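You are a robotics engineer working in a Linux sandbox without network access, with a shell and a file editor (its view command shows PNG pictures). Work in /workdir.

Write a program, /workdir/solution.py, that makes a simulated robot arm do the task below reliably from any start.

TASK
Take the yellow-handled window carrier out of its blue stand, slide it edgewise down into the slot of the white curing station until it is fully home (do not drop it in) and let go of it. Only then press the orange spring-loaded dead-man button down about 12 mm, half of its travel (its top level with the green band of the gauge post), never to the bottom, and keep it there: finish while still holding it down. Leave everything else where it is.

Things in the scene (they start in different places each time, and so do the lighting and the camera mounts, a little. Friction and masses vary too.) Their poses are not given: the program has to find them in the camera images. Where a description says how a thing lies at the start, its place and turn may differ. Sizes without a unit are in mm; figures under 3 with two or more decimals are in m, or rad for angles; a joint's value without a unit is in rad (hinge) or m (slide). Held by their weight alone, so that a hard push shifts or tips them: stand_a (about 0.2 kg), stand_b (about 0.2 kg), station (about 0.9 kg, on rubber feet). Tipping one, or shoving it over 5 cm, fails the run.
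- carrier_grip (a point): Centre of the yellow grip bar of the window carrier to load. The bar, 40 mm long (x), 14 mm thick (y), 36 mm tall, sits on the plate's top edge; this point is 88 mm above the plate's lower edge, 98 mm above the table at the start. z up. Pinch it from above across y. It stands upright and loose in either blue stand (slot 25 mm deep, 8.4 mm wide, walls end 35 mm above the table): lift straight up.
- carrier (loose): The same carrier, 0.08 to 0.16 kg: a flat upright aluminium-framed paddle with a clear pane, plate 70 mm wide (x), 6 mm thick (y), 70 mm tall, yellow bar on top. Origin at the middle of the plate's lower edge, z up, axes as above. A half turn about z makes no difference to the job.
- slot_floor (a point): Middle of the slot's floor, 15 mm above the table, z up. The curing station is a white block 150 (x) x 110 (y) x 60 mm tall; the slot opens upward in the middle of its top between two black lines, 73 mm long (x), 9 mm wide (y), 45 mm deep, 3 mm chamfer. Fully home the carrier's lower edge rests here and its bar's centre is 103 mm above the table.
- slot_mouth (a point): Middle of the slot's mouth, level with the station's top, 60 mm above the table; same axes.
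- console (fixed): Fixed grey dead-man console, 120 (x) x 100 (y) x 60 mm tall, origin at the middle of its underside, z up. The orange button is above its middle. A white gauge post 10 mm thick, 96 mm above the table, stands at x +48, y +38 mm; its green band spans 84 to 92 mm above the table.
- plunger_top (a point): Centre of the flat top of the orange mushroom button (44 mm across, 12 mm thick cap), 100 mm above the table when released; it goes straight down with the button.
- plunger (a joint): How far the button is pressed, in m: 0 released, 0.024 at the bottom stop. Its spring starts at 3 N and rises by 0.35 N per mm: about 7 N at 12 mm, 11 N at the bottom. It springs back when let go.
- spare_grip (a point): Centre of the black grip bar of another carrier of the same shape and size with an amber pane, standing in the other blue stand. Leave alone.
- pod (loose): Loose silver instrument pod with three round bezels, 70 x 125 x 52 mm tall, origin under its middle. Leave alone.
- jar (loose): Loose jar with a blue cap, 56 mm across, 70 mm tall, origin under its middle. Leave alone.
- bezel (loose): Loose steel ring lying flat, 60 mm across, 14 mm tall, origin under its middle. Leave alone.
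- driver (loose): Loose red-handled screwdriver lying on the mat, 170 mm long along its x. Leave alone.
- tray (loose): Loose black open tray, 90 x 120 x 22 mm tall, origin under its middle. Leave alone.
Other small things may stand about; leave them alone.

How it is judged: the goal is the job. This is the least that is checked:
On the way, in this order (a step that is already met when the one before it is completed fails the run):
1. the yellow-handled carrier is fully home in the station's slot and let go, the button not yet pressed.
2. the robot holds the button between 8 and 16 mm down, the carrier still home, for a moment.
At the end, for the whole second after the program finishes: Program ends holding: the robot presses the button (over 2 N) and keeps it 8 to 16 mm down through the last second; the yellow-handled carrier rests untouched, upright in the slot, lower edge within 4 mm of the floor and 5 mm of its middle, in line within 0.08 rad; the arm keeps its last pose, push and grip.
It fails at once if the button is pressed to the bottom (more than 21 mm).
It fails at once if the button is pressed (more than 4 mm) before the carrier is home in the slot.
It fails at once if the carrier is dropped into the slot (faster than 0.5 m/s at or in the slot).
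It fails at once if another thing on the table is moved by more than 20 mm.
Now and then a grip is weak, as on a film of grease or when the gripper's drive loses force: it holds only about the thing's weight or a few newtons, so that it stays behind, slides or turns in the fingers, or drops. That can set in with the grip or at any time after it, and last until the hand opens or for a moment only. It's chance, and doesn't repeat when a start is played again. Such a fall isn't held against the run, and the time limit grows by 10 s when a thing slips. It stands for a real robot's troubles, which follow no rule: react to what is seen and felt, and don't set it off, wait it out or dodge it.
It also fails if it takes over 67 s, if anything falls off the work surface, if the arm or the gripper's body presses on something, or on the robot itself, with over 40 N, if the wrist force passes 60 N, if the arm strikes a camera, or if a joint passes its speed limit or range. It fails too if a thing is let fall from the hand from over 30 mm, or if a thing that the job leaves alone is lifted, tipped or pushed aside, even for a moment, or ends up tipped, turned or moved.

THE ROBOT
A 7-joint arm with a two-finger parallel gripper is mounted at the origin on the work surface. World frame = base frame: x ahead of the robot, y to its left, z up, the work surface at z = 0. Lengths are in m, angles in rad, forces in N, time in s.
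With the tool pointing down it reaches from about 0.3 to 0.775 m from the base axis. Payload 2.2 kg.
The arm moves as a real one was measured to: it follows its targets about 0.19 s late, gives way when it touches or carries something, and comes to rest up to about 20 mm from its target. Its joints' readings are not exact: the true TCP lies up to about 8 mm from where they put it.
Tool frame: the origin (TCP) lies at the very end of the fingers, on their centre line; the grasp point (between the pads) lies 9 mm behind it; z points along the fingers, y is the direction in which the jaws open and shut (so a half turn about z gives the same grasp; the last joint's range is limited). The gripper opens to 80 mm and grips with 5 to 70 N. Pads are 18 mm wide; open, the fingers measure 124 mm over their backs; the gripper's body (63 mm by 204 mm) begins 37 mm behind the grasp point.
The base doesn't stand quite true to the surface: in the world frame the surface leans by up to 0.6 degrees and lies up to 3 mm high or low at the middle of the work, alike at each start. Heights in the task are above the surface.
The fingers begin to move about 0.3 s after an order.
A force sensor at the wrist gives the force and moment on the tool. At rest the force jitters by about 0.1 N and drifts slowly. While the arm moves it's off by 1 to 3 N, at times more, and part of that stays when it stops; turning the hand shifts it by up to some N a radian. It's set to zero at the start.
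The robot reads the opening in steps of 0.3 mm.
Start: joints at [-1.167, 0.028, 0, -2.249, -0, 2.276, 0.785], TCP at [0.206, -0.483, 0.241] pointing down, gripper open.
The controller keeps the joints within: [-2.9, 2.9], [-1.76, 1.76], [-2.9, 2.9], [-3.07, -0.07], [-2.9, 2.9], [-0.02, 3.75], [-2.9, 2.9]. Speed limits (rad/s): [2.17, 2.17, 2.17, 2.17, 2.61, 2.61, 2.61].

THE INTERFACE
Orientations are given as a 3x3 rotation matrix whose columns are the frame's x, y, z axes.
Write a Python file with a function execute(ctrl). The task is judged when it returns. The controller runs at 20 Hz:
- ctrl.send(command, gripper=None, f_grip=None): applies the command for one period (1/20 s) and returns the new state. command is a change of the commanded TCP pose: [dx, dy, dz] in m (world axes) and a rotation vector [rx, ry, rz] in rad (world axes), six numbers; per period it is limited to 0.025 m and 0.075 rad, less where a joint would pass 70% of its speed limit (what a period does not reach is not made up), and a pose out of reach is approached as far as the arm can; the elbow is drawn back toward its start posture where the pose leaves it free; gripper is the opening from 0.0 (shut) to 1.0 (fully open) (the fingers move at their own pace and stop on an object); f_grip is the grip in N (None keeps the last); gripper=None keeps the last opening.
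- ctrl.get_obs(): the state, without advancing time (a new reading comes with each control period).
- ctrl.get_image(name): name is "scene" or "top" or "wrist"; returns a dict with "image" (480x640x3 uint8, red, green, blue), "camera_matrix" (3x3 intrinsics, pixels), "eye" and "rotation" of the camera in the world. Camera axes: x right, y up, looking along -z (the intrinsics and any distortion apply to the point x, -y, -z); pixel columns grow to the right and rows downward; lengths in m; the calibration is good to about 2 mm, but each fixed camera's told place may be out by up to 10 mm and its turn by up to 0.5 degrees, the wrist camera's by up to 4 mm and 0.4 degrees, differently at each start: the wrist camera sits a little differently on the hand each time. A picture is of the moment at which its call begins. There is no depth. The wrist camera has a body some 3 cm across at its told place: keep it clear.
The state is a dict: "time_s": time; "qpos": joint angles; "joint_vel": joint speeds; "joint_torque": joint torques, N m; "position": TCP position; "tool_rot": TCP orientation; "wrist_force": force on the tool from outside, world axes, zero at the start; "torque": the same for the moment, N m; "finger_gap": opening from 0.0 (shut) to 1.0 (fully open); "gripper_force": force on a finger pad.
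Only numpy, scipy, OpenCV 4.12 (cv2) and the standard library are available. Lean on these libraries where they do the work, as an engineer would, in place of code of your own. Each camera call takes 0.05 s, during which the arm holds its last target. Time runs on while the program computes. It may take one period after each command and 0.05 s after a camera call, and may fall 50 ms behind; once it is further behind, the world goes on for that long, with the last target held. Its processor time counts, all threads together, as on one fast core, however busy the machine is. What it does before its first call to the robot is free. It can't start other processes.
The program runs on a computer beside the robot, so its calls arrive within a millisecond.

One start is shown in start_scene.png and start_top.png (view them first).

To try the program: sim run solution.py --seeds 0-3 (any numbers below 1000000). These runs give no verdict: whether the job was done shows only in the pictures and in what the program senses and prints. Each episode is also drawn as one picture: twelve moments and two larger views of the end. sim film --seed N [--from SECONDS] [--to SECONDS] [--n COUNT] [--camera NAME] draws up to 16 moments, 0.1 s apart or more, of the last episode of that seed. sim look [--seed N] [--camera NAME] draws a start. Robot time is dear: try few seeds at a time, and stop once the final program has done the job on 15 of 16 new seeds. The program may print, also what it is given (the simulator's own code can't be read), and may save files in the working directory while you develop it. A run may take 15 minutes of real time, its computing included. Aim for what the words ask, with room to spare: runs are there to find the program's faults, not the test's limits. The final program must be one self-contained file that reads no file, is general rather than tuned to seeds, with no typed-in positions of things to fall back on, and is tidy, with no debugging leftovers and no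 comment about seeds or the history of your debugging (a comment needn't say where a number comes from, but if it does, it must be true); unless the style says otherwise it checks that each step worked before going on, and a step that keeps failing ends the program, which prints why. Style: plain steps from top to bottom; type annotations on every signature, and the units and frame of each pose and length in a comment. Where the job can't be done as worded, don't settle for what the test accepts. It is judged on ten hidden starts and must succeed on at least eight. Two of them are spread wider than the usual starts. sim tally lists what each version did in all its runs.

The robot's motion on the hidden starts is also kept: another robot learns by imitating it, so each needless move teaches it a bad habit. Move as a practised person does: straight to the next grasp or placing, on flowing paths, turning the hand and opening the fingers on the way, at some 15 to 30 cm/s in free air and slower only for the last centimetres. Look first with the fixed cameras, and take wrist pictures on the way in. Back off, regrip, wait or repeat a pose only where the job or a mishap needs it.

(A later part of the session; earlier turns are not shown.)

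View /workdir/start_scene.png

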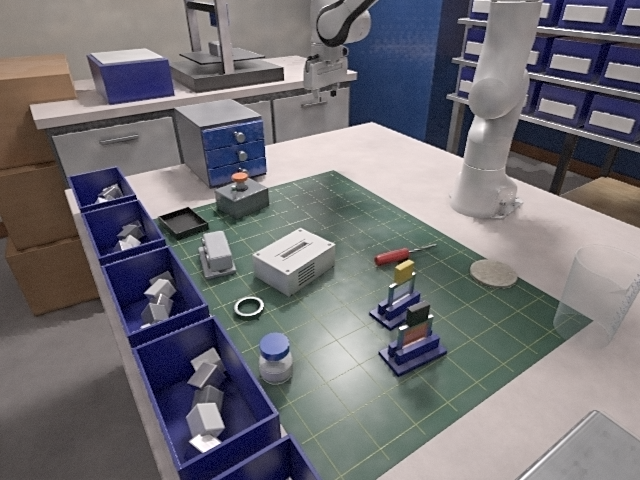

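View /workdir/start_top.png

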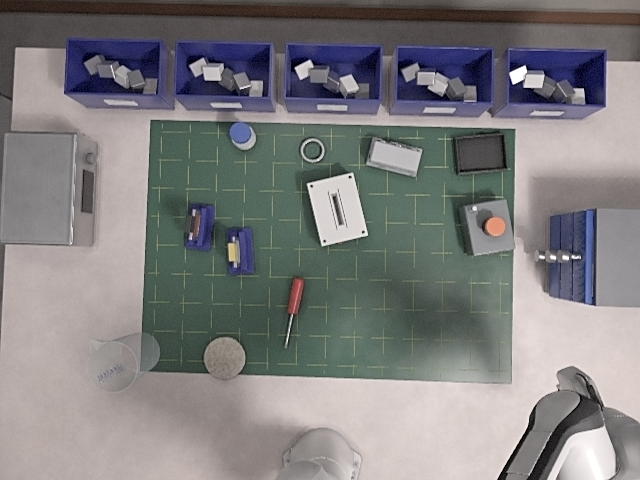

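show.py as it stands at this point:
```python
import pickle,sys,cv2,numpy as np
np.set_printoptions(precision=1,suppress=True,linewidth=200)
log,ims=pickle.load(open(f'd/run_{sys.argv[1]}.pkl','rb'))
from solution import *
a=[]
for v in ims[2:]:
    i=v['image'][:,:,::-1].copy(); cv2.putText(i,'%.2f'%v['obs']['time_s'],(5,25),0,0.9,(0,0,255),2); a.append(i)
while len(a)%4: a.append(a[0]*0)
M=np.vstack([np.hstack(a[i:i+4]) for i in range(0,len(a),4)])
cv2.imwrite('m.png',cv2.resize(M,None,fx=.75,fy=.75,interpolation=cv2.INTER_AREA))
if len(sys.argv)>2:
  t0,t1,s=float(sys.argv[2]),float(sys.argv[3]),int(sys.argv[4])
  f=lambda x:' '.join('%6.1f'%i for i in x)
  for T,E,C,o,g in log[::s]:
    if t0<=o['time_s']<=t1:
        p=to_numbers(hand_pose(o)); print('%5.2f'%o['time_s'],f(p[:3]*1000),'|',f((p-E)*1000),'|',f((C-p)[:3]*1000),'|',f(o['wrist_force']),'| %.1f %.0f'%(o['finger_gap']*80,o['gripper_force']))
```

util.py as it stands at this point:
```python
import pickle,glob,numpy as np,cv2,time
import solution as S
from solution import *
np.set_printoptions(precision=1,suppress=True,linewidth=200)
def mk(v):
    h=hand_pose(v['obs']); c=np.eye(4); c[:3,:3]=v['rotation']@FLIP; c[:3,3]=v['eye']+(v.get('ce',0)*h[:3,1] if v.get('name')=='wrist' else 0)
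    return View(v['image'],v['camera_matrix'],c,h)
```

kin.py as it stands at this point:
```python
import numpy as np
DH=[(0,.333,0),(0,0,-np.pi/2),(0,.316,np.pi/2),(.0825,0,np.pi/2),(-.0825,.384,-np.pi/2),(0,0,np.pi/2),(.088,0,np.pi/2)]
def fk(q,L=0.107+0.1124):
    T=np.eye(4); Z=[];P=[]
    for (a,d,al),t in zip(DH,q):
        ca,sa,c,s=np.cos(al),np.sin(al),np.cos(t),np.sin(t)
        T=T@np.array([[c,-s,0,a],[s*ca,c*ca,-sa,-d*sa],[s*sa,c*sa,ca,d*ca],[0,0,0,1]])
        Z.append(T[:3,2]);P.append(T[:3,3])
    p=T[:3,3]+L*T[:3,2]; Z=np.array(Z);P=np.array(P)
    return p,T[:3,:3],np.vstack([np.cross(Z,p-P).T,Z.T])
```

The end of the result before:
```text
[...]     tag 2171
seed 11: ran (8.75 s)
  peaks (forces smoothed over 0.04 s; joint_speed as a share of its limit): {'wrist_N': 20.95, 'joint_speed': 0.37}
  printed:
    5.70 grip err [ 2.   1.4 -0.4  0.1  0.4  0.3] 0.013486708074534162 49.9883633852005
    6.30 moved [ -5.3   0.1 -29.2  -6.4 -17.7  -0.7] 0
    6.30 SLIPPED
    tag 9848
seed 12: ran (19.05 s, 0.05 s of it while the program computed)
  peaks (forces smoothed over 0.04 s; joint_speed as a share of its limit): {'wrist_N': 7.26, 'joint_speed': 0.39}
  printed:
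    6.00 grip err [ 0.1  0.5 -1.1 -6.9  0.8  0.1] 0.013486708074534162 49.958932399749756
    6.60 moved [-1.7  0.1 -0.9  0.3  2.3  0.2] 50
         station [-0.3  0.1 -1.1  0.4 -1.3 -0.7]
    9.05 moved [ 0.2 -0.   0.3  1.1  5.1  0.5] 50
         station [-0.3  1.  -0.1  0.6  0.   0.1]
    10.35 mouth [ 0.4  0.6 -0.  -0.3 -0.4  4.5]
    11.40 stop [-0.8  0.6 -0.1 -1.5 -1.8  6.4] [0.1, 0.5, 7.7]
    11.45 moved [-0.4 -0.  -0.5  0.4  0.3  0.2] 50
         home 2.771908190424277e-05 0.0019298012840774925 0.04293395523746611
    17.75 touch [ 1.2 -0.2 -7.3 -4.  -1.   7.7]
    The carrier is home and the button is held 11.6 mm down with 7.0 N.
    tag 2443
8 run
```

```bash
cd /workdir; python3 show.py 7914 8.2 21.5 2; python3 show.py 9848 5.5 7 1
```

View /workdir/m.png

```text
 8.30  442.9  -93.6  181.0 |   -4.9   -1.4   -0.5    3.2    0.7   -0.5 |   11.1   -2.6   -7.9 |   -0.2    0.7   -1.7 | 13.5 50
 8.40  444.1  -95.2  173.7 |   -4.2   -2.1   -1.0    8.1    5.3   -3.1 |   11.2    0.2   -4.1 |    0.2    0.4   -1.7 | 13.5 50
 8.50  446.1  -95.0  169.8 |   -2.5   -1.5   -0.9   13.6    5.0   -4.8 |    9.7    0.7   -5.7 |    0.4    0.1   -1.5 | 13.5 50
 8.60  447.9  -94.2  166.9 |   -0.8   -0.7   -0.4   17.4    1.4   -6.0 |    7.9   -0.0   -9.8 |    0.2    0.6   -1.4 | 13.5 50
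 8.70  449.2  -94.0  163.3 |    0.5   -0.8    0.5   18.7   -1.7   -7.4 |    6.1    0.0  -10.9 |    0.2    0.6   -1.0 | 13.5 50
 8.80  449.7  -94.3  158.5 |    1.0   -1.3    1.4   15.9   -1.7   -7.5 |    5.0    0.8   -9.0 |    0.3    0.3   -0.8 | 13.5 50
 8.90  449.7  -94.5  153.4 |    1.0   -1.8    1.7   11.2    0.7   -6.6 |    4.6    1.7   -5.5 |    0.3    0.7   -1.2 | 13.5 50
 9.05  449.6  -94.3  148.2 |    0.9   -1.8    0.9    6.7    3.7   -5.2 |    4.5    2.2   -2.0 |   -0.0    0.4   -1.4 | 13.5 50
 9.15  449.9  -93.9  146.8 |    1.2   -1.4    0.2    5.9    3.3   -4.4 |    3.9    2.6   -4.0 |    0.1    0.2   -1.3 | 13.5 50
 9.25  450.7  -93.3  145.7 |    2.0   -1.0   -0.0    4.9    0.9   -3.2 |    2.5    2.6   -5.8 |    0.1    0.6   -1.2 | 13.5 50
 9.35  451.3  -92.7  144.0 |    2.6   -0.6    0.3    3.8   -0.5   -2.2 |    1.0    2.4   -6.3 |    0.3    0.7   -0.7 | 13.5 50
 9.45  451.4  -92.2  141.5 |    2.7   -0.6    0.7    2.8   -0.2   -1.8 |    0.0    2.1   -5.7 |    0.1    0.5   -0.9 | 13.5 50
 9.55  450.9  -91.9  138.8 |    2.3   -0.6    0.8    1.7    0.8   -1.8 |   -0.1    2.0   -8.5 |    0.1    0.5   -1.2 | 13.5 50
 9.65  451.8  -92.0  138.0 |    3.1   -0.9    2.6    0.4   -4.6   -0.8 |   -0.3    1.8  -15.0 |   -0.3    0.4    4.0 | 13.5 50
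 9.75  452.7  -92.1  137.5 |    4.1   -1.0    6.3   -1.5  -12.1    0.7 |   -1.2    1.9  -23.9 |   -1.8    0.8    8.8 | 13.5 50
 9.90  455.8  -92.4  136.8 |    2.2   -0.2   -0.5   -2.0  -11.6    2.0 |   -0.8    1.4   -3.6 |   -3.8    1.1   16.5 | 13.5 50
10.00  456.9  -92.6  137.3 |    3.2   -0.4    0.0   -2.7  -16.7    2.7 |   -4.1    1.9   -0.1 |   -0.3    0.6    3.9 | 13.5 50
10.10  456.9  -92.6  137.3 |    3.5   -0.4   -0.3   -2.8  -17.5    2.9 |   -6.6    2.4    2.3 |   -0.3    0.6    3.1 | 13.5 50
10.20  456.8  -92.5  137.4 |    4.1   -0.6   -1.6   -3.3  -19.4    3.3 |   -9.0    2.8    5.2 |    0.5    0.2    2.3 | 13.5 50
10.30  455.4  -92.2  137.6 |    4.0   -0.5   -3.7   -3.9  -17.4    3.8 |   -9.7    2.8    7.5 |    0.8    0.2    1.2 | 13.5 50
10.40  452.7  -91.4  138.0 |    2.8   -0.1   -5.8   -4.5   -9.8    4.3 |   -7.9    2.1    9.3 |   -0.1    0.5   -0.1 | 13.5 50
10.50  450.3  -90.7  138.5 |    1.4    0.4   -7.1   -4.8   -2.1    4.7 |   -5.5    1.1   11.1 |   -0.3    0.6   -1.2 | 13.5 50
10.60  449.2  -90.3  139.4 |    0.8    0.8   -7.0   -4.8    1.5    5.1 |   -4.6    0.4   13.1 |   -0.1    0.5   -1.3 | 13.5 50
10.70  448.9  -90.1  140.9 |    0.5    0.9   -5.6   -4.8    2.3    5.7 |   -4.4   -0.1   13.2 |    0.4    1.0   -1.3 | 13.5 50
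10.85  448.9  -90.2  144.0 |    0.5    0.8   -2.4   -3.4    1.3    5.5 |   -4.5   -0.2    8.8 |   -0.1    0.2   -1.0 | 13.5 50
10.95  449.1  -90.5  145.4 |    0.7    0.5   -1.0   -2.3   -0.4    4.9 |   -4.9    0.1    4.6 |    0.2    0.3   -1.0 | 13.5 50
11.05  449.0  -90.7  145.5 |    0.7    0.2    0.0   -1.0   -0.6    4.0 |   -5.1    0.5    1.3 |    0.2    0.4   -1.1 | 13.5 50
11.15  448.7  -90.8  145.3 |    0.4    0.1    1.9    0.0   -0.0    3.3 |   -5.0    0.6   -1.4 |    0.2    0.5   -1.2 | 13.5 50
11.25  447.6  -90.5  144.4 |   -0.7    0.3    3.9    0.8    2.3    2.8 |   -3.6    0.4   -3.3 |   -0.2    0.5   -1.1 | 13.5 50
11.35  446.2  -90.3  143.2 |   -2.0    0.5    5.3    1.5    5.5    2.3 |   -1.4   -0.2   -9.0 |   -0.2    0.4   -1.1 | 13.5 50
11.45  444.8  -90.1  140.7 |   -3.4    0.6    5.4    1.7   11.1    1.6 |    1.2   -0.7  -15.3 |   -0.1    0.5   -0.6 | 13.5 50
11.55  445.1  -90.3  137.1 |   -3.2    0.4    5.7    1.7   11.4    0.9 |    0.4   -0.4  -20.1 |   -0.1    1.9   12.1 | 13.5 50
11.70  446.2  -90.3  136.8 |    1.2    0.0   -0.3    0.5   -4.8    0.3 |   -4.5    0.2    3.6 |   -1.8    1.3   12.5 | 13.5 50
11.80  446.6  -90.5  138.0 |    1.5   -0.2    0.8    0.1   -6.7    0.6 |   -4.4    0.5    4.7 |    0.1    0.8    0.4 | 13.5 50
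11.90  446.6  -90.5  138.0 |    1.2   -0.2   -0.1    0.2   -5.7    0.8 |   -3.8    0.6    7.4 |    0.3    0.6    0.2 | 13.5 50
12.00  446.6  -90.5  138.1 |    0.5   -0.1   -2.1    1.0   -3.5    0.9 |   -3.3    0.5   10.1 |    0.3    0.5   -0.0 | 13.5 50
12.10  446.4  -90.3  138.3 |   -0.5    0.0   -4.6    2.2    0.3    0.9 |   -2.6    0.4   12.3 |    0.2    0.6   -1.3 | 13.5 50
12.20  446.3  -90.1  139.1 |   -1.5    0.2   -6.3    3.3    3.6    1.1 |   -1.9    0.1   13.8 |    0.2    0.5   -1.3 | 13.5 50
12.30  446.4  -90.0  140.9 |   -1.8    0.4   -6.0    4.1    4.2    1.3 |   -1.2   -0.2   14.3 |    0.2    0.6   -1.2 | 13.5 50
12.40  446.7  -90.1  143.2 |   -1.7    0.3   -4.1    4.6    2.6    1.6 |   -0.8   -0.3   13.6 |    0.1    0.7   -1.0 | 13.5 50
12.55  447.2  -90.2  146.6 |   -1.2    0.2   -0.7    4.2   -0.6    1.6 |   -1.0   -0.1    9.4 |    0.2    0.3   -1.2 | 13.5 50
12.65  447.4  -90.3  147.8 |   -1.0    0.1    0.6    3.5   -1.9    1.5 |   -0.4   -0.3    5.4 |   -0.2    0.4   -0.8 | 13.5 50
12.75  447.4  -90.3  147.9 |   -1.1    0.1    1.0    2.7   -2.0    1.3 |    0.7   -0.5    2.1 |    0.1    0.5   -0.9 | 13.5 50
12.85  447.4  -90.4  147.9 |   -1.5    0.2    2.4    1.9   -1.9    1.1 |    1.8   -0.8   -1.2 |   -0.3    0.5   -1.0 | 13.5 50
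12.95  447.1  -90.4  147.4 |   -2.4    0.4    4.5    1.3   -0.9    0.9 |    3.3   -1.1   -4.2 |    0.1    0.2   -0.8 | 13.5 50
13.05  446.4  -90.4  145.7 |   -4.0    0.7    5.6    0.8    2.8    0.4 |    5.4   -1.3   -5.4 |    0.3    0.8   -1.0 | 13.5 50
13.15  445.5  -90.4  143.0 |   -5.5    0.9    5.2    0.4    8.7   -0.2 |    8.2   -1.7   -9.4 |    0.1    0.5   -0.8 | 13.5 50
13.25  445.1  -90.4  139.5 |   -6.3    1.0    3.9    0.0   15.0   -1.1 |   10.8   -2.1  -14.1 |   -0.2    1.1   -0.6 | 13.5 50
13.35  447.5  -91.0  136.6 |   -4.0    0.5    4.7   -0.3   11.9   -1.5 |    7.0   -1.4  -18.6 |   -1.6    0.9   10.6 | 13.5 50
13.45  450.0  -91.7  134.3 |   -1.5   -0.1    8.4   -0.5    6.8   -1.7 |    4.4   -0.8  -25.2 |   -0.6    0.6   -0.2 | 13.5 50
13.55  449.6  -91.9  125.1 |   -1.9   -0.3    6.3   -0.6   10.1   -2.7 |    4.8   -0.7  -24.5 |   -0.1    1.3   -0.7 | 13.5 50
13.65  449.3  -91.5  113.4 |   -2.3    0.3    1.5    0.5   12.8   -3.7 |    5.2   -1.1  -15.1 |    0.6    0.7   -0.9 | 13.5 50
13.75  448.8  -91.1  103.1 |   -2.9    0.7   -2.9    0.8   15.4   -4.7 |    5.7   -1.5   -5.1 |    1.2    0.8   -2.0 | 13.5 50
13.85  449.0  -91.0   97.4 |   -2.7    0.9   -4.8    1.1   17.2   -5.2 |    5.6   -1.7   -0.5 |    1.0    0.6   -1.7 | 13.5 50
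13.95  449.2  -91.0   95.6 |   -2.5    0.9   -4.2    1.2   19.2   -5.5 |    5.3   -1.7   -0.2 |    0.5    1.1   -1.3 | 13.5 50
14.05  449.2  -91.0   95.4 |   -2.5    0.9   -2.0    1.2   19.6   -5.4 |    5.4   -1.7   -2.0 |    0.6    1.2   -1.3 | 13.5 50
14.15  449.3  -91.0   95.2 |   -2.5    1.0    0.4    1.1   19.4   -5.3 |    5.3   -1.7   -4.9 |    0.3    1.2   -0.9 | 13.5 50
14.25  449.3  -91.0   94.3 |   -2.5    1.0    2.0    1.0   18.9   -5.3 |    5.3   -1.7   -5.8 |   -1.1    1.6    3.4 | 13.5 50
14.40  450.2  -91.2   94.2 |    0.9   -0.2   -0.1   -0.1   -4.1    0.2 |    1.4   -0.3    0.1 |   -0.6    1.5    2.4 | 13.5 50
14.50  450.4  -91.1   94.2 |    1.0   -0.0   -0.0    0.7   -4.4   -1.4 |    0.9   -0.4    0.0 |   -0.4    1.1    1.4 | 13.5 50
14.60  450.4  -91.0   94.2 |    1.0    0.0   -0.0    0.6   -4.4   -2.2 |    0.6   -0.5    0.0 |   -0.3    1.2    1.4 | 13.5 50
14.70  450.3  -91.1   94.2 |    1.0   -0.1   -0.1    0.2   -4.4   -2.2 |    0.4   -0.3    0.1 |    0.2    0.7    0.0 | 19.7 0
14.80  450.3  -91.5   94.2 |    0.9   -0.4   -0.1   -0.5   -4.4   -2.2 |    0.2    0.1    3.3 |   -0.1    0.7   -0.2 | 29.3 0
14.90  450.2  -91.7   94.2 |    0.9   -0.7   -0.3   -1.1   -4.4   -2.2 |    0.0    0.7   12.0 |   -0.0    0.7   -0.1 | 39.1 0
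15.00  450.3  -91.8   94.8 |    1.0   -0.7   -2.5   -1.2   -1.4   -2.4 |   -0.3    1.0   24.1 |   -0.4    0.7   -0.6 | 44.4 0
15.10  451.1  -91.6   98.8 |    1.8   -0.6   -5.5   -0.9    4.4   -2.5 |   -1.5    1.0   35.7 |   -0.9    1.2   -0.9 | 45.1 0
15.20  452.7  -91.6  108.5 |    3.3   -0.6   -7.1   -0.8    8.0   -2.2 |   -4.2    1.1   40.0 |    0.4    1.3   -1.1 | 45.1 0
15.30  454.1  -91.6  122.9 |    4.8   -0.6   -6.4   -1.2    6.8   -1.4 |   -7.3    1.3   36.1 |    0.0    0.8    0.2 | 45.1 0
15.45  454.7  -91.7  145.5 |    5.3   -0.7   -1.9   -2.3   -1.0    0.3 |  -10.4   -3.6   16.3 |   -0.1    0.5    1.2 | 45.1 0
15.55  454.5  -92.6  155.6 |    5.2   -1.2    1.2   -4.6   -5.5    1.1 |  -14.0  -17.0    5.4 |    0.1    1.3    1.1 | 45.1 0
15.65  452.7  -97.5  159.7 |    4.1   -1.6    2.6  -13.6   -7.5    1.2 |  -16.7  -32.8    1.8 |    0.5    1.9    0.7 | 45.1 0
15.75  449.0 -109.8  159.6 |    2.2   -2.1    2.4  -19.2   -5.5    0.1 |  -17.4  -45.7    1.1 |    0.0    2.6    0.4 | 38.8 0
15.85  443.1 -130.9  159.5 |   -0.6   -3.4    2.4  -17.1   -3.1   -1.4 |  -15.1  -49.4    0.6 |    0.5    1.8    0.5 | 29.3 0
15.95  434.6 -157.0  159.5 |   -5.1   -3.8    2.6  -12.2   -0.6   -3.3 |   -8.6  -46.8   -0.4 |    1.3    0.4    0.3 | 19.4 0
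16.05  426.3 -183.1  160.0 |   -9.0   -2.2    3.4   -7.4    0.1   -5.8 |   -1.1  -47.7   -2.1 |   -0.4    0.4    0.1 | 9.5 0
16.15  421.1 -208.5  161.0 |   -9.8    0.1    4.6   -2.2   -2.2  -10.0 |    3.3  -50.4   -4.8 |   -0.9    0.3   -0.4 | 1.6 0
16.25  418.9 -234.1  161.6 |   -7.7    2.2    5.4    0.6   -6.5  -11.6 |    4.3  -48.0   -7.3 |   -0.1    0.6    0.5 | 0.3 0
16.35  417.7 -259.8  160.8 |   -4.7    3.6    4.8    1.4   -9.0  -10.7 |    3.9  -38.7   -8.1 |    0.9   -0.1    1.0 | 0.3 0
16.50  415.6 -290.7  156.6 |   -1.8    4.6    1.0    1.0   -2.6   -9.4 |    4.8  -15.1   -5.9 |    0.2   -1.1   -0.2 | 0.3 0
16.60  415.3 -301.9  153.3 |   -0.3    4.9   -2.1    0.9    1.9   -9.4 |    5.2   -7.0   -7.1 |   -0.3   -0.6    0.2 | 0.3 0
16.70  415.7 -307.2  149.7 |    0.5    4.1   -3.9    0.5    5.2   -7.9 |    4.5   -7.2   -9.8 |   -0.2    0.1    0.1 | 0.3 0
16.80  415.6 -309.9  145.5 |    0.1    2.2   -3.4   -0.0    9.9   -4.2 |    5.2   -6.2  -13.3 |   -0.2    0.4   -0.1 | 0.3 0
16.90  414.8 -312.1  140.4 |   -1.4    0.8   -0.9   -0.3   16.3    0.8 |    7.1   -4.5  -15.7 |   -0.3    0.0    1.3 | 0.3 0
17.00  414.4 -313.3  134.2 |   -2.6    0.4    2.0   -0.6   21.4    4.8 |    9.1   -3.6  -15.3 |    0.3    0.0   -0.3 | 0.3 0
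17.10  415.6 -314.1  127.4 |   -2.3    0.4    3.7   -0.4   18.6    4.6 |    9.1   -3.0  -13.7 |    0.2    1.2   -0.1 | 0.3 0
17.20  417.2 -314.2  120.7 |   -1.3    0.9    3.3    0.2   13.7    2.7 |    7.7   -3.2  -11.5 |   -0.3    0.5   -0.3 | 0.3 0
17.30  418.4 -314.0  114.6 |   -0.3    1.4    1.4    0.8   10.3    1.5 |    6.4   -4.0   -8.8 |    0.1    0.7    0.0 | 0.3 0
17.40  419.0 -314.1  109.8 |    0.1    1.4   -0.6    0.9    8.6    1.1 |    5.7   -4.5   -6.3 |    0.1    0.7   -0.3 | 0.3 0
17.50  419.0 -314.8  106.3 |    0.2    0.7   -1.6    0.7    7.4    1.0 |    5.5   -4.1   -4.5 |    0.3    0.4   -0.5 | 0.3 0
17.60  418.9 -315.6  104.1 |    0.1   -0.2   -1.3    0.2    5.9    1.0 |    5.6   -3.0   -4.2 |    0.3    0.3    0.1 | 0.3 0
17.70  419.0 -315.8  103.1 |    0.1    0.1   -0.2   -0.1   -0.3    0.7 |    5.7   -3.1   -1.0 |   -1.6    1.2    2.6 | 0.3 1
17.80  419.0 -315.9  103.1 |    0.1   -0.0   -0.2   -0.7   -0.7    1.8 |    5.6   -3.0   -3.1 |   -2.1    2.2    3.1 | 0.3 1
17.90  419.0 -315.9  103.1 |    0.1    0.0    0.2   -1.1   -1.0    2.6 |    5.5   -3.0   -5.7 |   -1.9    1.9    3.0 | 0.3 1
18.00  419.0 -315.9  103.0 |    0.1    0.0    1.6   -1.5   -1.1    3.6 |    5.5   -3.0   -8.0 |   -1.5    1.5    3.1 | 0.3 1
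18.10  419.0 -315.9  102.6 |    0.1    0.1    3.6   -1.9   -0.9    4.6 |    5.5   -3.1  -11.2 |   -1.0    1.2    3.3 | 0.3 2
18.20  419.0 -315.9  101.4 |    0.1    0.1    4.9   -2.1   -1.1    5.1 |    5.5   -3.1  -13.8 |   -1.2    1.3    4.2 | 0.3 2
18.30  419.0 -315.8   99.0 |    0.1    0.1    5.0   -2.1   -1.5    5.1 |    5.4   -3.2  -13.0 |   -1.6    1.7    4.8 | 0.3 2
18.40  419.0 -315.8   96.5 |    0.2    0.1    4.3   -2.0   -1.8    4.8 |    5.4   -3.2  -11.5 |   -1.7    1.5    5.2 | 0.3 3
18.50  419.0 -315.8   94.8 |    0.2    0.1    3.5   -2.1   -2.1    4.9 |    5.3   -3.3  -11.4 |   -1.9    1.9    5.7 | 0.3 3
18.60  419.1 -315.8   94.1 |    0.2    0.1    2.7   -2.2   -2.4    5.1 |    5.2   -3.3  -11.2 |   -2.1    1.7    5.8 | 0.3 3
18.70  419.0 -315.8   93.7 |    0.2    0.1    2.3   -1.4   -2.4    5.0 |    5.2   -3.3  -11.3 |   -2.0    1.6    6.3 | 0.3 3
18.80  419.0 -315.8   93.4 |    0.1    0.1    2.1    0.8   -2.1    4.3 |    5.2   -3.4  -11.5 |   -1.9    2.0    6.4 | 0.3 3
18.90  419.0 -315.8   93.2 |    0.1    0.1    1.8    3.2   -1.7    3.4 |    5.2   -3.4  -11.8 |   -2.0    2.1    6.3 | 0.3 3
19.00  419.0 -315.8   92.9 |    0.1    0.1    1.6    5.0   -1.4    2.8 |    5.2   -3.4  -11.9 |   -2.0    2.2    6.3 | 0.3 3
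19.10  419.0 -315.8   92.6 |    0.1    0.1    1.3    6.3   -1.3    2.4 |    5.1   -3.5  -11.9 |   -2.1    2.2    6.5 | 0.3 3
19.20  419.0 -315.8   92.4 |    0.1    0.1    1.0    7.4   -1.2    2.2 |    5.1   -3.5  -11.8 |   -2.1    2.3    6.6 | 0.3 3
19.30  419.0 -315.8   92.2 |    0.1    0.1    0.8    8.3   -1.1    2.0 |    5.1   -3.6  -11.8 |   -1.8    2.4    6.7 | 0.3 3
19.40  418.9 -315.8   92.1 |    0.1    0.1    0.7    9.1   -1.1    1.9 |    5.1   -3.6  -11.8 |   -1.8    2.4    6.7 | 0.3 3
19.50  418.9 -315.8   92.0 |    0.1    0.1    0.6    9.7   -1.0    1.9 |    5.1   -3.6  -11.9 |   -1.7    2.5    6.6 | 0.3 3
19.60  418.9 -315.8   91.9 |    0.1    0.1    0.6    9.6   -0.9    1.8 |    5.1   -3.7  -12.0 |   -1.8    2.6    6.7 | 0.3 3
19.70  419.0 -315.8   91.8 |    0.1    0.1    0.5    8.0   -0.7    1.3 |    5.1   -3.7  -12.0 |   -1.8    2.5    6.7 | 0.3 3
19.80  419.0 -315.8   91.7 |    0.1    0.1    0.4    5.9   -0.4    0.8 |    5.0   -3.7  -12.0 |   -1.8    2.5    6.9 | 0.3 3
19.90  419.0 -315.8   91.7 |    0.1    0.1    0.3    4.3   -0.3    0.4 |    5.0   -3.7  -12.0 |   -1.8    2.6    6.7 | 0.3 3
 5.50  579.8  304.0   91.5 |    1.9    1.2    0.2    0.0    0.4   -0.7 |    0.3    1.7   -0.7 |    0.9    0.4    0.1 | 29.3 0
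 5.55  579.8  304.1   91.4 |    1.9    1.3    0.1    0.1    0.5   -0.5 |    0.1    1.4   -0.5 |    0.9    0.5    0.1 | 24.3 0
 5.60  579.8  304.1   91.2 |    1.9    1.4   -0.1    0.1    0.5   -0.3 |   -0.2    1.1   -0.3 |    0.8    0.3    0.1 | 19.4 0
 5.65  579.8  304.1   91.1 |    1.9    1.4   -0.3    0.2    0.6   -0.1 |   -0.5    0.9   -0.0 |    0.9    0.4    0.1 | 14.5 0
 5.70  579.9  304.2   90.9 |    2.0    1.4   -0.4    0.1    0.4    0.3 |   -0.8    0.7    0.2 |   -0.0   -0.4    3.4 | 13.5 50
 5.75  580.0  304.2   90.9 |    2.1    1.4   -0.4    0.1    0.1    0.8 |   -1.2    0.5    1.1 |    0.0   -0.4    4.2 | 13.5 50
 5.80  580.0  304.2   90.9 |    2.2    1.4   -0.4    0.1   -0.1    1.1 |   -1.6    0.2    4.9 |    0.2   -0.3    3.8 | 13.5 50
 5.85  580.1  304.2   91.0 |    2.2    1.4   -0.4    0.1    0.0    1.4 |   -2.0    0.1   10.5 |    0.5   -0.2    2.4 | 13.5 50
 5.90  580.1  304.2   91.0 |    2.2    1.4   -0.7    0.0    0.1    1.8 |   -2.3   -0.1   17.4 |    1.3    0.2   -0.4 | 13.8 12
 5.95  580.1  304.3   91.2 |    2.3    1.5   -1.7   -0.0    0.1    2.3 |   -2.7   -0.4   25.5 |    1.0   -0.1   -0.8 | 13.8 4
 6.00  580.5  304.4   92.4 |    2.7    1.6   -3.2   -0.1   -1.2    3.3 |   -3.4   -0.7   34.1 |    0.9    0.1   -1.2 | 13.8 3
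 6.05  581.4  304.8   95.1 |    3.5    2.0   -4.7   -0.2   -4.8    5.1 |   -4.7   -1.4   42.0 |    0.7   -0.2   -1.6 | 13.8 3
 6.10  582.9  305.4   99.7 |    5.0    2.7   -5.8   -0.3  -10.9    7.8 |   -7.0   -2.5   48.2 |    0.7   -0.0   -1.1 | 13.8 3
 6.15  584.2  305.9  106.3 |    6.3    3.1   -6.7   -0.3  -16.2    9.5 |   -9.6   -3.5   51.8 |    1.5    0.1   -0.8 | 13.8 3
 6.20  584.8  305.9  114.6 |    6.9    3.1   -7.1   -0.3  -18.2    9.7 |  -11.6   -4.1   52.8 |    1.1    0.4   -1.1 | 13.8 3
 6.25  584.7  305.6  124.5 |    6.9    2.8   -6.8   -0.5  -17.9    8.9 |  -12.7   -4.3   58.5 |    1.2    0.1   -1.2 | 12.2 0
 6.35  582.9  304.9  147.7 |   -1.2   -0.4   12.1   -0.1    2.7   -2.0 |   -6.1   -1.5   12.0 |    1.1   -0.6   -0.6 | 1.6 0
 6.40  582.1  304.7  159.6 |   -2.0   -0.6   24.0   -0.2    2.5   -3.2 |   -1.0    0.4  -23.5 |    0.3   -0.1    1.7 | 0.7 0
 6.45  582.8  305.5  168.2 |   -1.3    0.2   32.6   -0.3   -6.7   -0.9 |   -0.6    0.0  -43.1 |    0.4    0.3    4.3 | 0.3 0
 6.50  582.8  305.5  169.8 |   -1.3    0.2   34.1   -0.1  -10.3   -1.1 |   -0.6   -0.4  -52.5 |    1.0    1.1    3.9 | 0.3 0
 6.55  582.2  305.1  164.4 |   -1.9   -0.2   28.8    0.1  -10.3   -1.8 |    0.1   -0.0  -52.4 |    0.8    0.9    3.0 | 0.3 0
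 6.60  581.3  304.4  154.5 |   -2.8   -0.9   18.8    0.1   -7.2   -2.6 |    1.5    0.9  -44.1 |    0.6    1.0    1.7 | 0.3 0
 6.65  580.4  303.7  142.1 |   -3.7   -1.6    6.5    0.3   -1.8   -3.4 |    3.2    2.0  -30.4 |    0.9    0.8    0.1 | 0.3 0
 6.70  579.7  303.0  129.7 |   -4.4   -2.3   -5.9    0.4    4.2   -4.0 |    4.7    3.2  -13.9 |    1.1    0.8   -1.9 | 0.3 0
 6.75  580.7  303.2  122.0 |   -3.4   -2.1  -13.7    0.5    3.6   -2.3 |    4.6    3.6   -0.4 |    2.1    1.7    6.8 | 0.3 2
 6.80  582.4  304.1  122.4 |   -1.6   -1.2  -13.2    0.3    0.2   -0.0 |    2.9    2.9    4.1 |    2.2    1.0    0.7 | 0.3 0
 6.85  582.9  304.1  122.5 |   -1.2   -1.2  -13.1    0.2   -0.0    0.6 |    2.0    2.7    5.6 |    1.1    0.7    0.6 | 0.3 0
 6.90  583.1  304.1  122.7 |   -1.0   -1.2  -13.0   -0.0   -0.3    1.1 |    1.8    2.8    7.2 |    0.9    0.3    0.1 | 0.3 0
 6.95  583.3  304.2  122.8 |   -0.8   -1.1  -12.8   -0.1   -0.6    1.5 |    1.6    2.9    8.7 |    1.0    0.5   -0.1 | 0.3 0
 7.00  583.6  304.4  123.1 |   -0.5   -0.9  -12.5   -0.2   -1.2    1.8 |    1.4    2.8   10.1 |    0.9    0.6   -0.1 | 0.3 0
```

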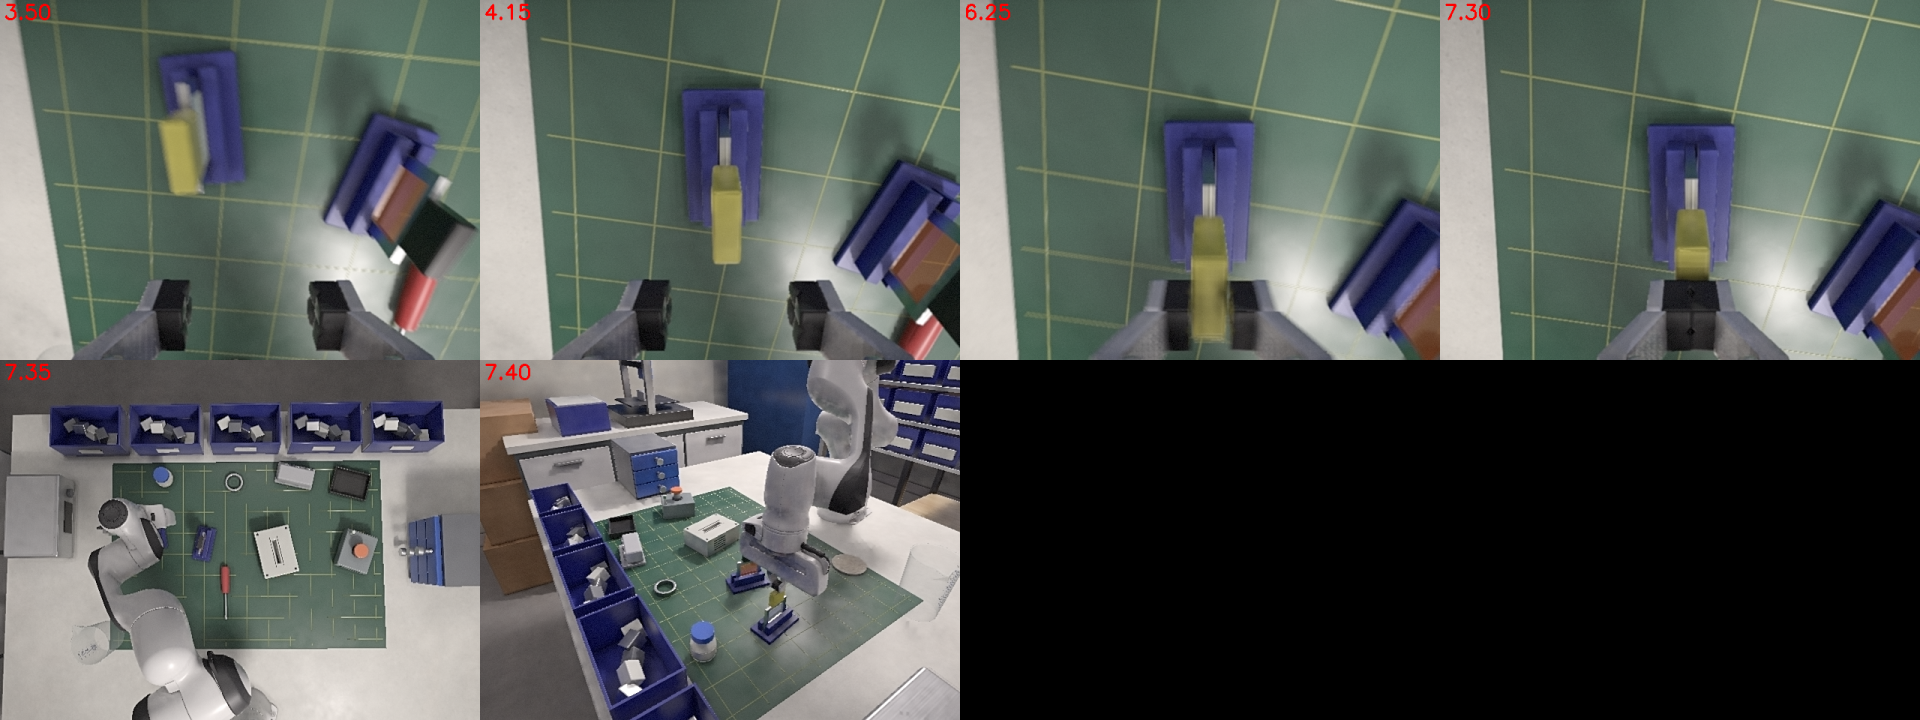

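```bash
cd /workdir; cat > ident2.py <<'E'
from util import *
from kin import fk
np.set_printoptions(precision=3)
rows=[]
for f in sorted(glob.glob('d/run_*')):
    log,_=pickle.load(open(f,'rb'))
    t=np.array([l[3]['time_s'] for l in log]); C=np.array([l[2] for l in log]); V=np.array([l[3]['joint_vel'] for l in log]); A=np.gradient(V,t,axis=0)
    for i in range(4,len(log)-2):
        o=log[i][3]
        if t[i+1]-t[i-3]>.21 or abs(o['wrist_force'][2])>1.0 or o['gripper_force']>1: continue
        c=to_matrix(np.array([np.interp(t[i]-0.06,t,C[:,k]) for k in range(6)])); h=hand_pose(o)
        e=np.r_[c[:3,3]-h[:3,3],Rotation.from_matrix(c[:3,:3]@h[:3,:3].T).as_rotvec()]
        rows.append((e,fk(o['qpos'])[2],V[i],A[i],o['qpos']))
print(len(rows))
Kq=np.array([40,30,50,25,35,25,10.]); img=np.full((600,7*270,3),255,np.uint8)
for r,L in enumerate((0.107,0.2194)):
  for j in range(7):
    X=[];y=[]
    for e,J,v,a,q in rows:
        eq=np.linalg.pinv(J)@e; Jf=fk(q,L)[2]; P=Jf[:3].T@Jf[:3]; Q=Jf[3:].T@Jf[3:]
        y.append(Kq[j]*eq[j]); X.append([np.sign(v[j]),1,v[j],-(P@eq)[j],-(Q@eq)[j],(P@v)[j],(Q@v)[j],a[j],(P@a)[j]])
    X=np.array(X);y=np.array(y); m=abs(X[:,2])>.02
    y2=y-400*X[:,3]-15*X[:,4]; X2=X[:,[0,1,2,5,6,7,8]]; c2=np.linalg.lstsq(X2[m],y2[m],rcond=None)[0]
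    print(L,j,c2,np.std(X2[m]@c2-y2[m]).round(3))
    tau=y2-X2[:,2:]@c2[2:]
    for vv,tt in zip(X[:,2],tau): cv2.circle(img,(int(j*270+135+np.clip(vv,-.3,.3)*400),int(r*300+150-tt*45)),1,(0,0,0))
cv2.imwrite('m.png',img)
E
python3 ident2.py
```

View /workdir/m.png

```text
1850
0.107 0 [-0.105 -0.194  5.877 42.027  2.055 -0.326  6.675] 0.395
0.107 1 [ 0.951 -0.543  7.553 38.767  0.533  1.067  4.74 ] 0.366
0.107 2 [ 0.014  0.502  5.026 49.128  2.155 -0.69   6.055] 0.747
0.107 3 [ 1.128 -0.383  5.981 35.962  1.18   0.192  3.338] 0.351
0.107 4 [  0.686  -0.      3.281 116.274   2.212  -0.347   9.686] 0.355
0.107 5 [ 0.859 -0.087  2.253 38.834  1.399  0.071  2.017] 0.063
0.107 6 [0.456 0.059 1.116 0.    2.111 0.016 0.   ] 0.088
0.2194 0 [-0.138  0.01   5.129 43.351  2.298 -0.248  6.394] 0.377
0.2194 1 [ 0.617 -0.474  7.153 43.038  0.481  1.077  4.506] 0.438
0.2194 2 [ 0.079  0.684  5.219 47.326  2.157 -0.816  6.181] 0.832
0.2194 3 [ 1.256 -0.348  7.322 30.281  3.842  0.289  3.022] 0.44
0.2194 4 [ 0.718  0.056  3.225 48.979  1.944 -0.43   4.481] 0.384
0.2194 5 [ 1.012 -0.098  3.416 61.582  0.155  0.05   3.147] 0.165
0.2194 6 [ 0.456  0.059  1.116  0.     2.111  0.016 -0.   ] 0.088
```

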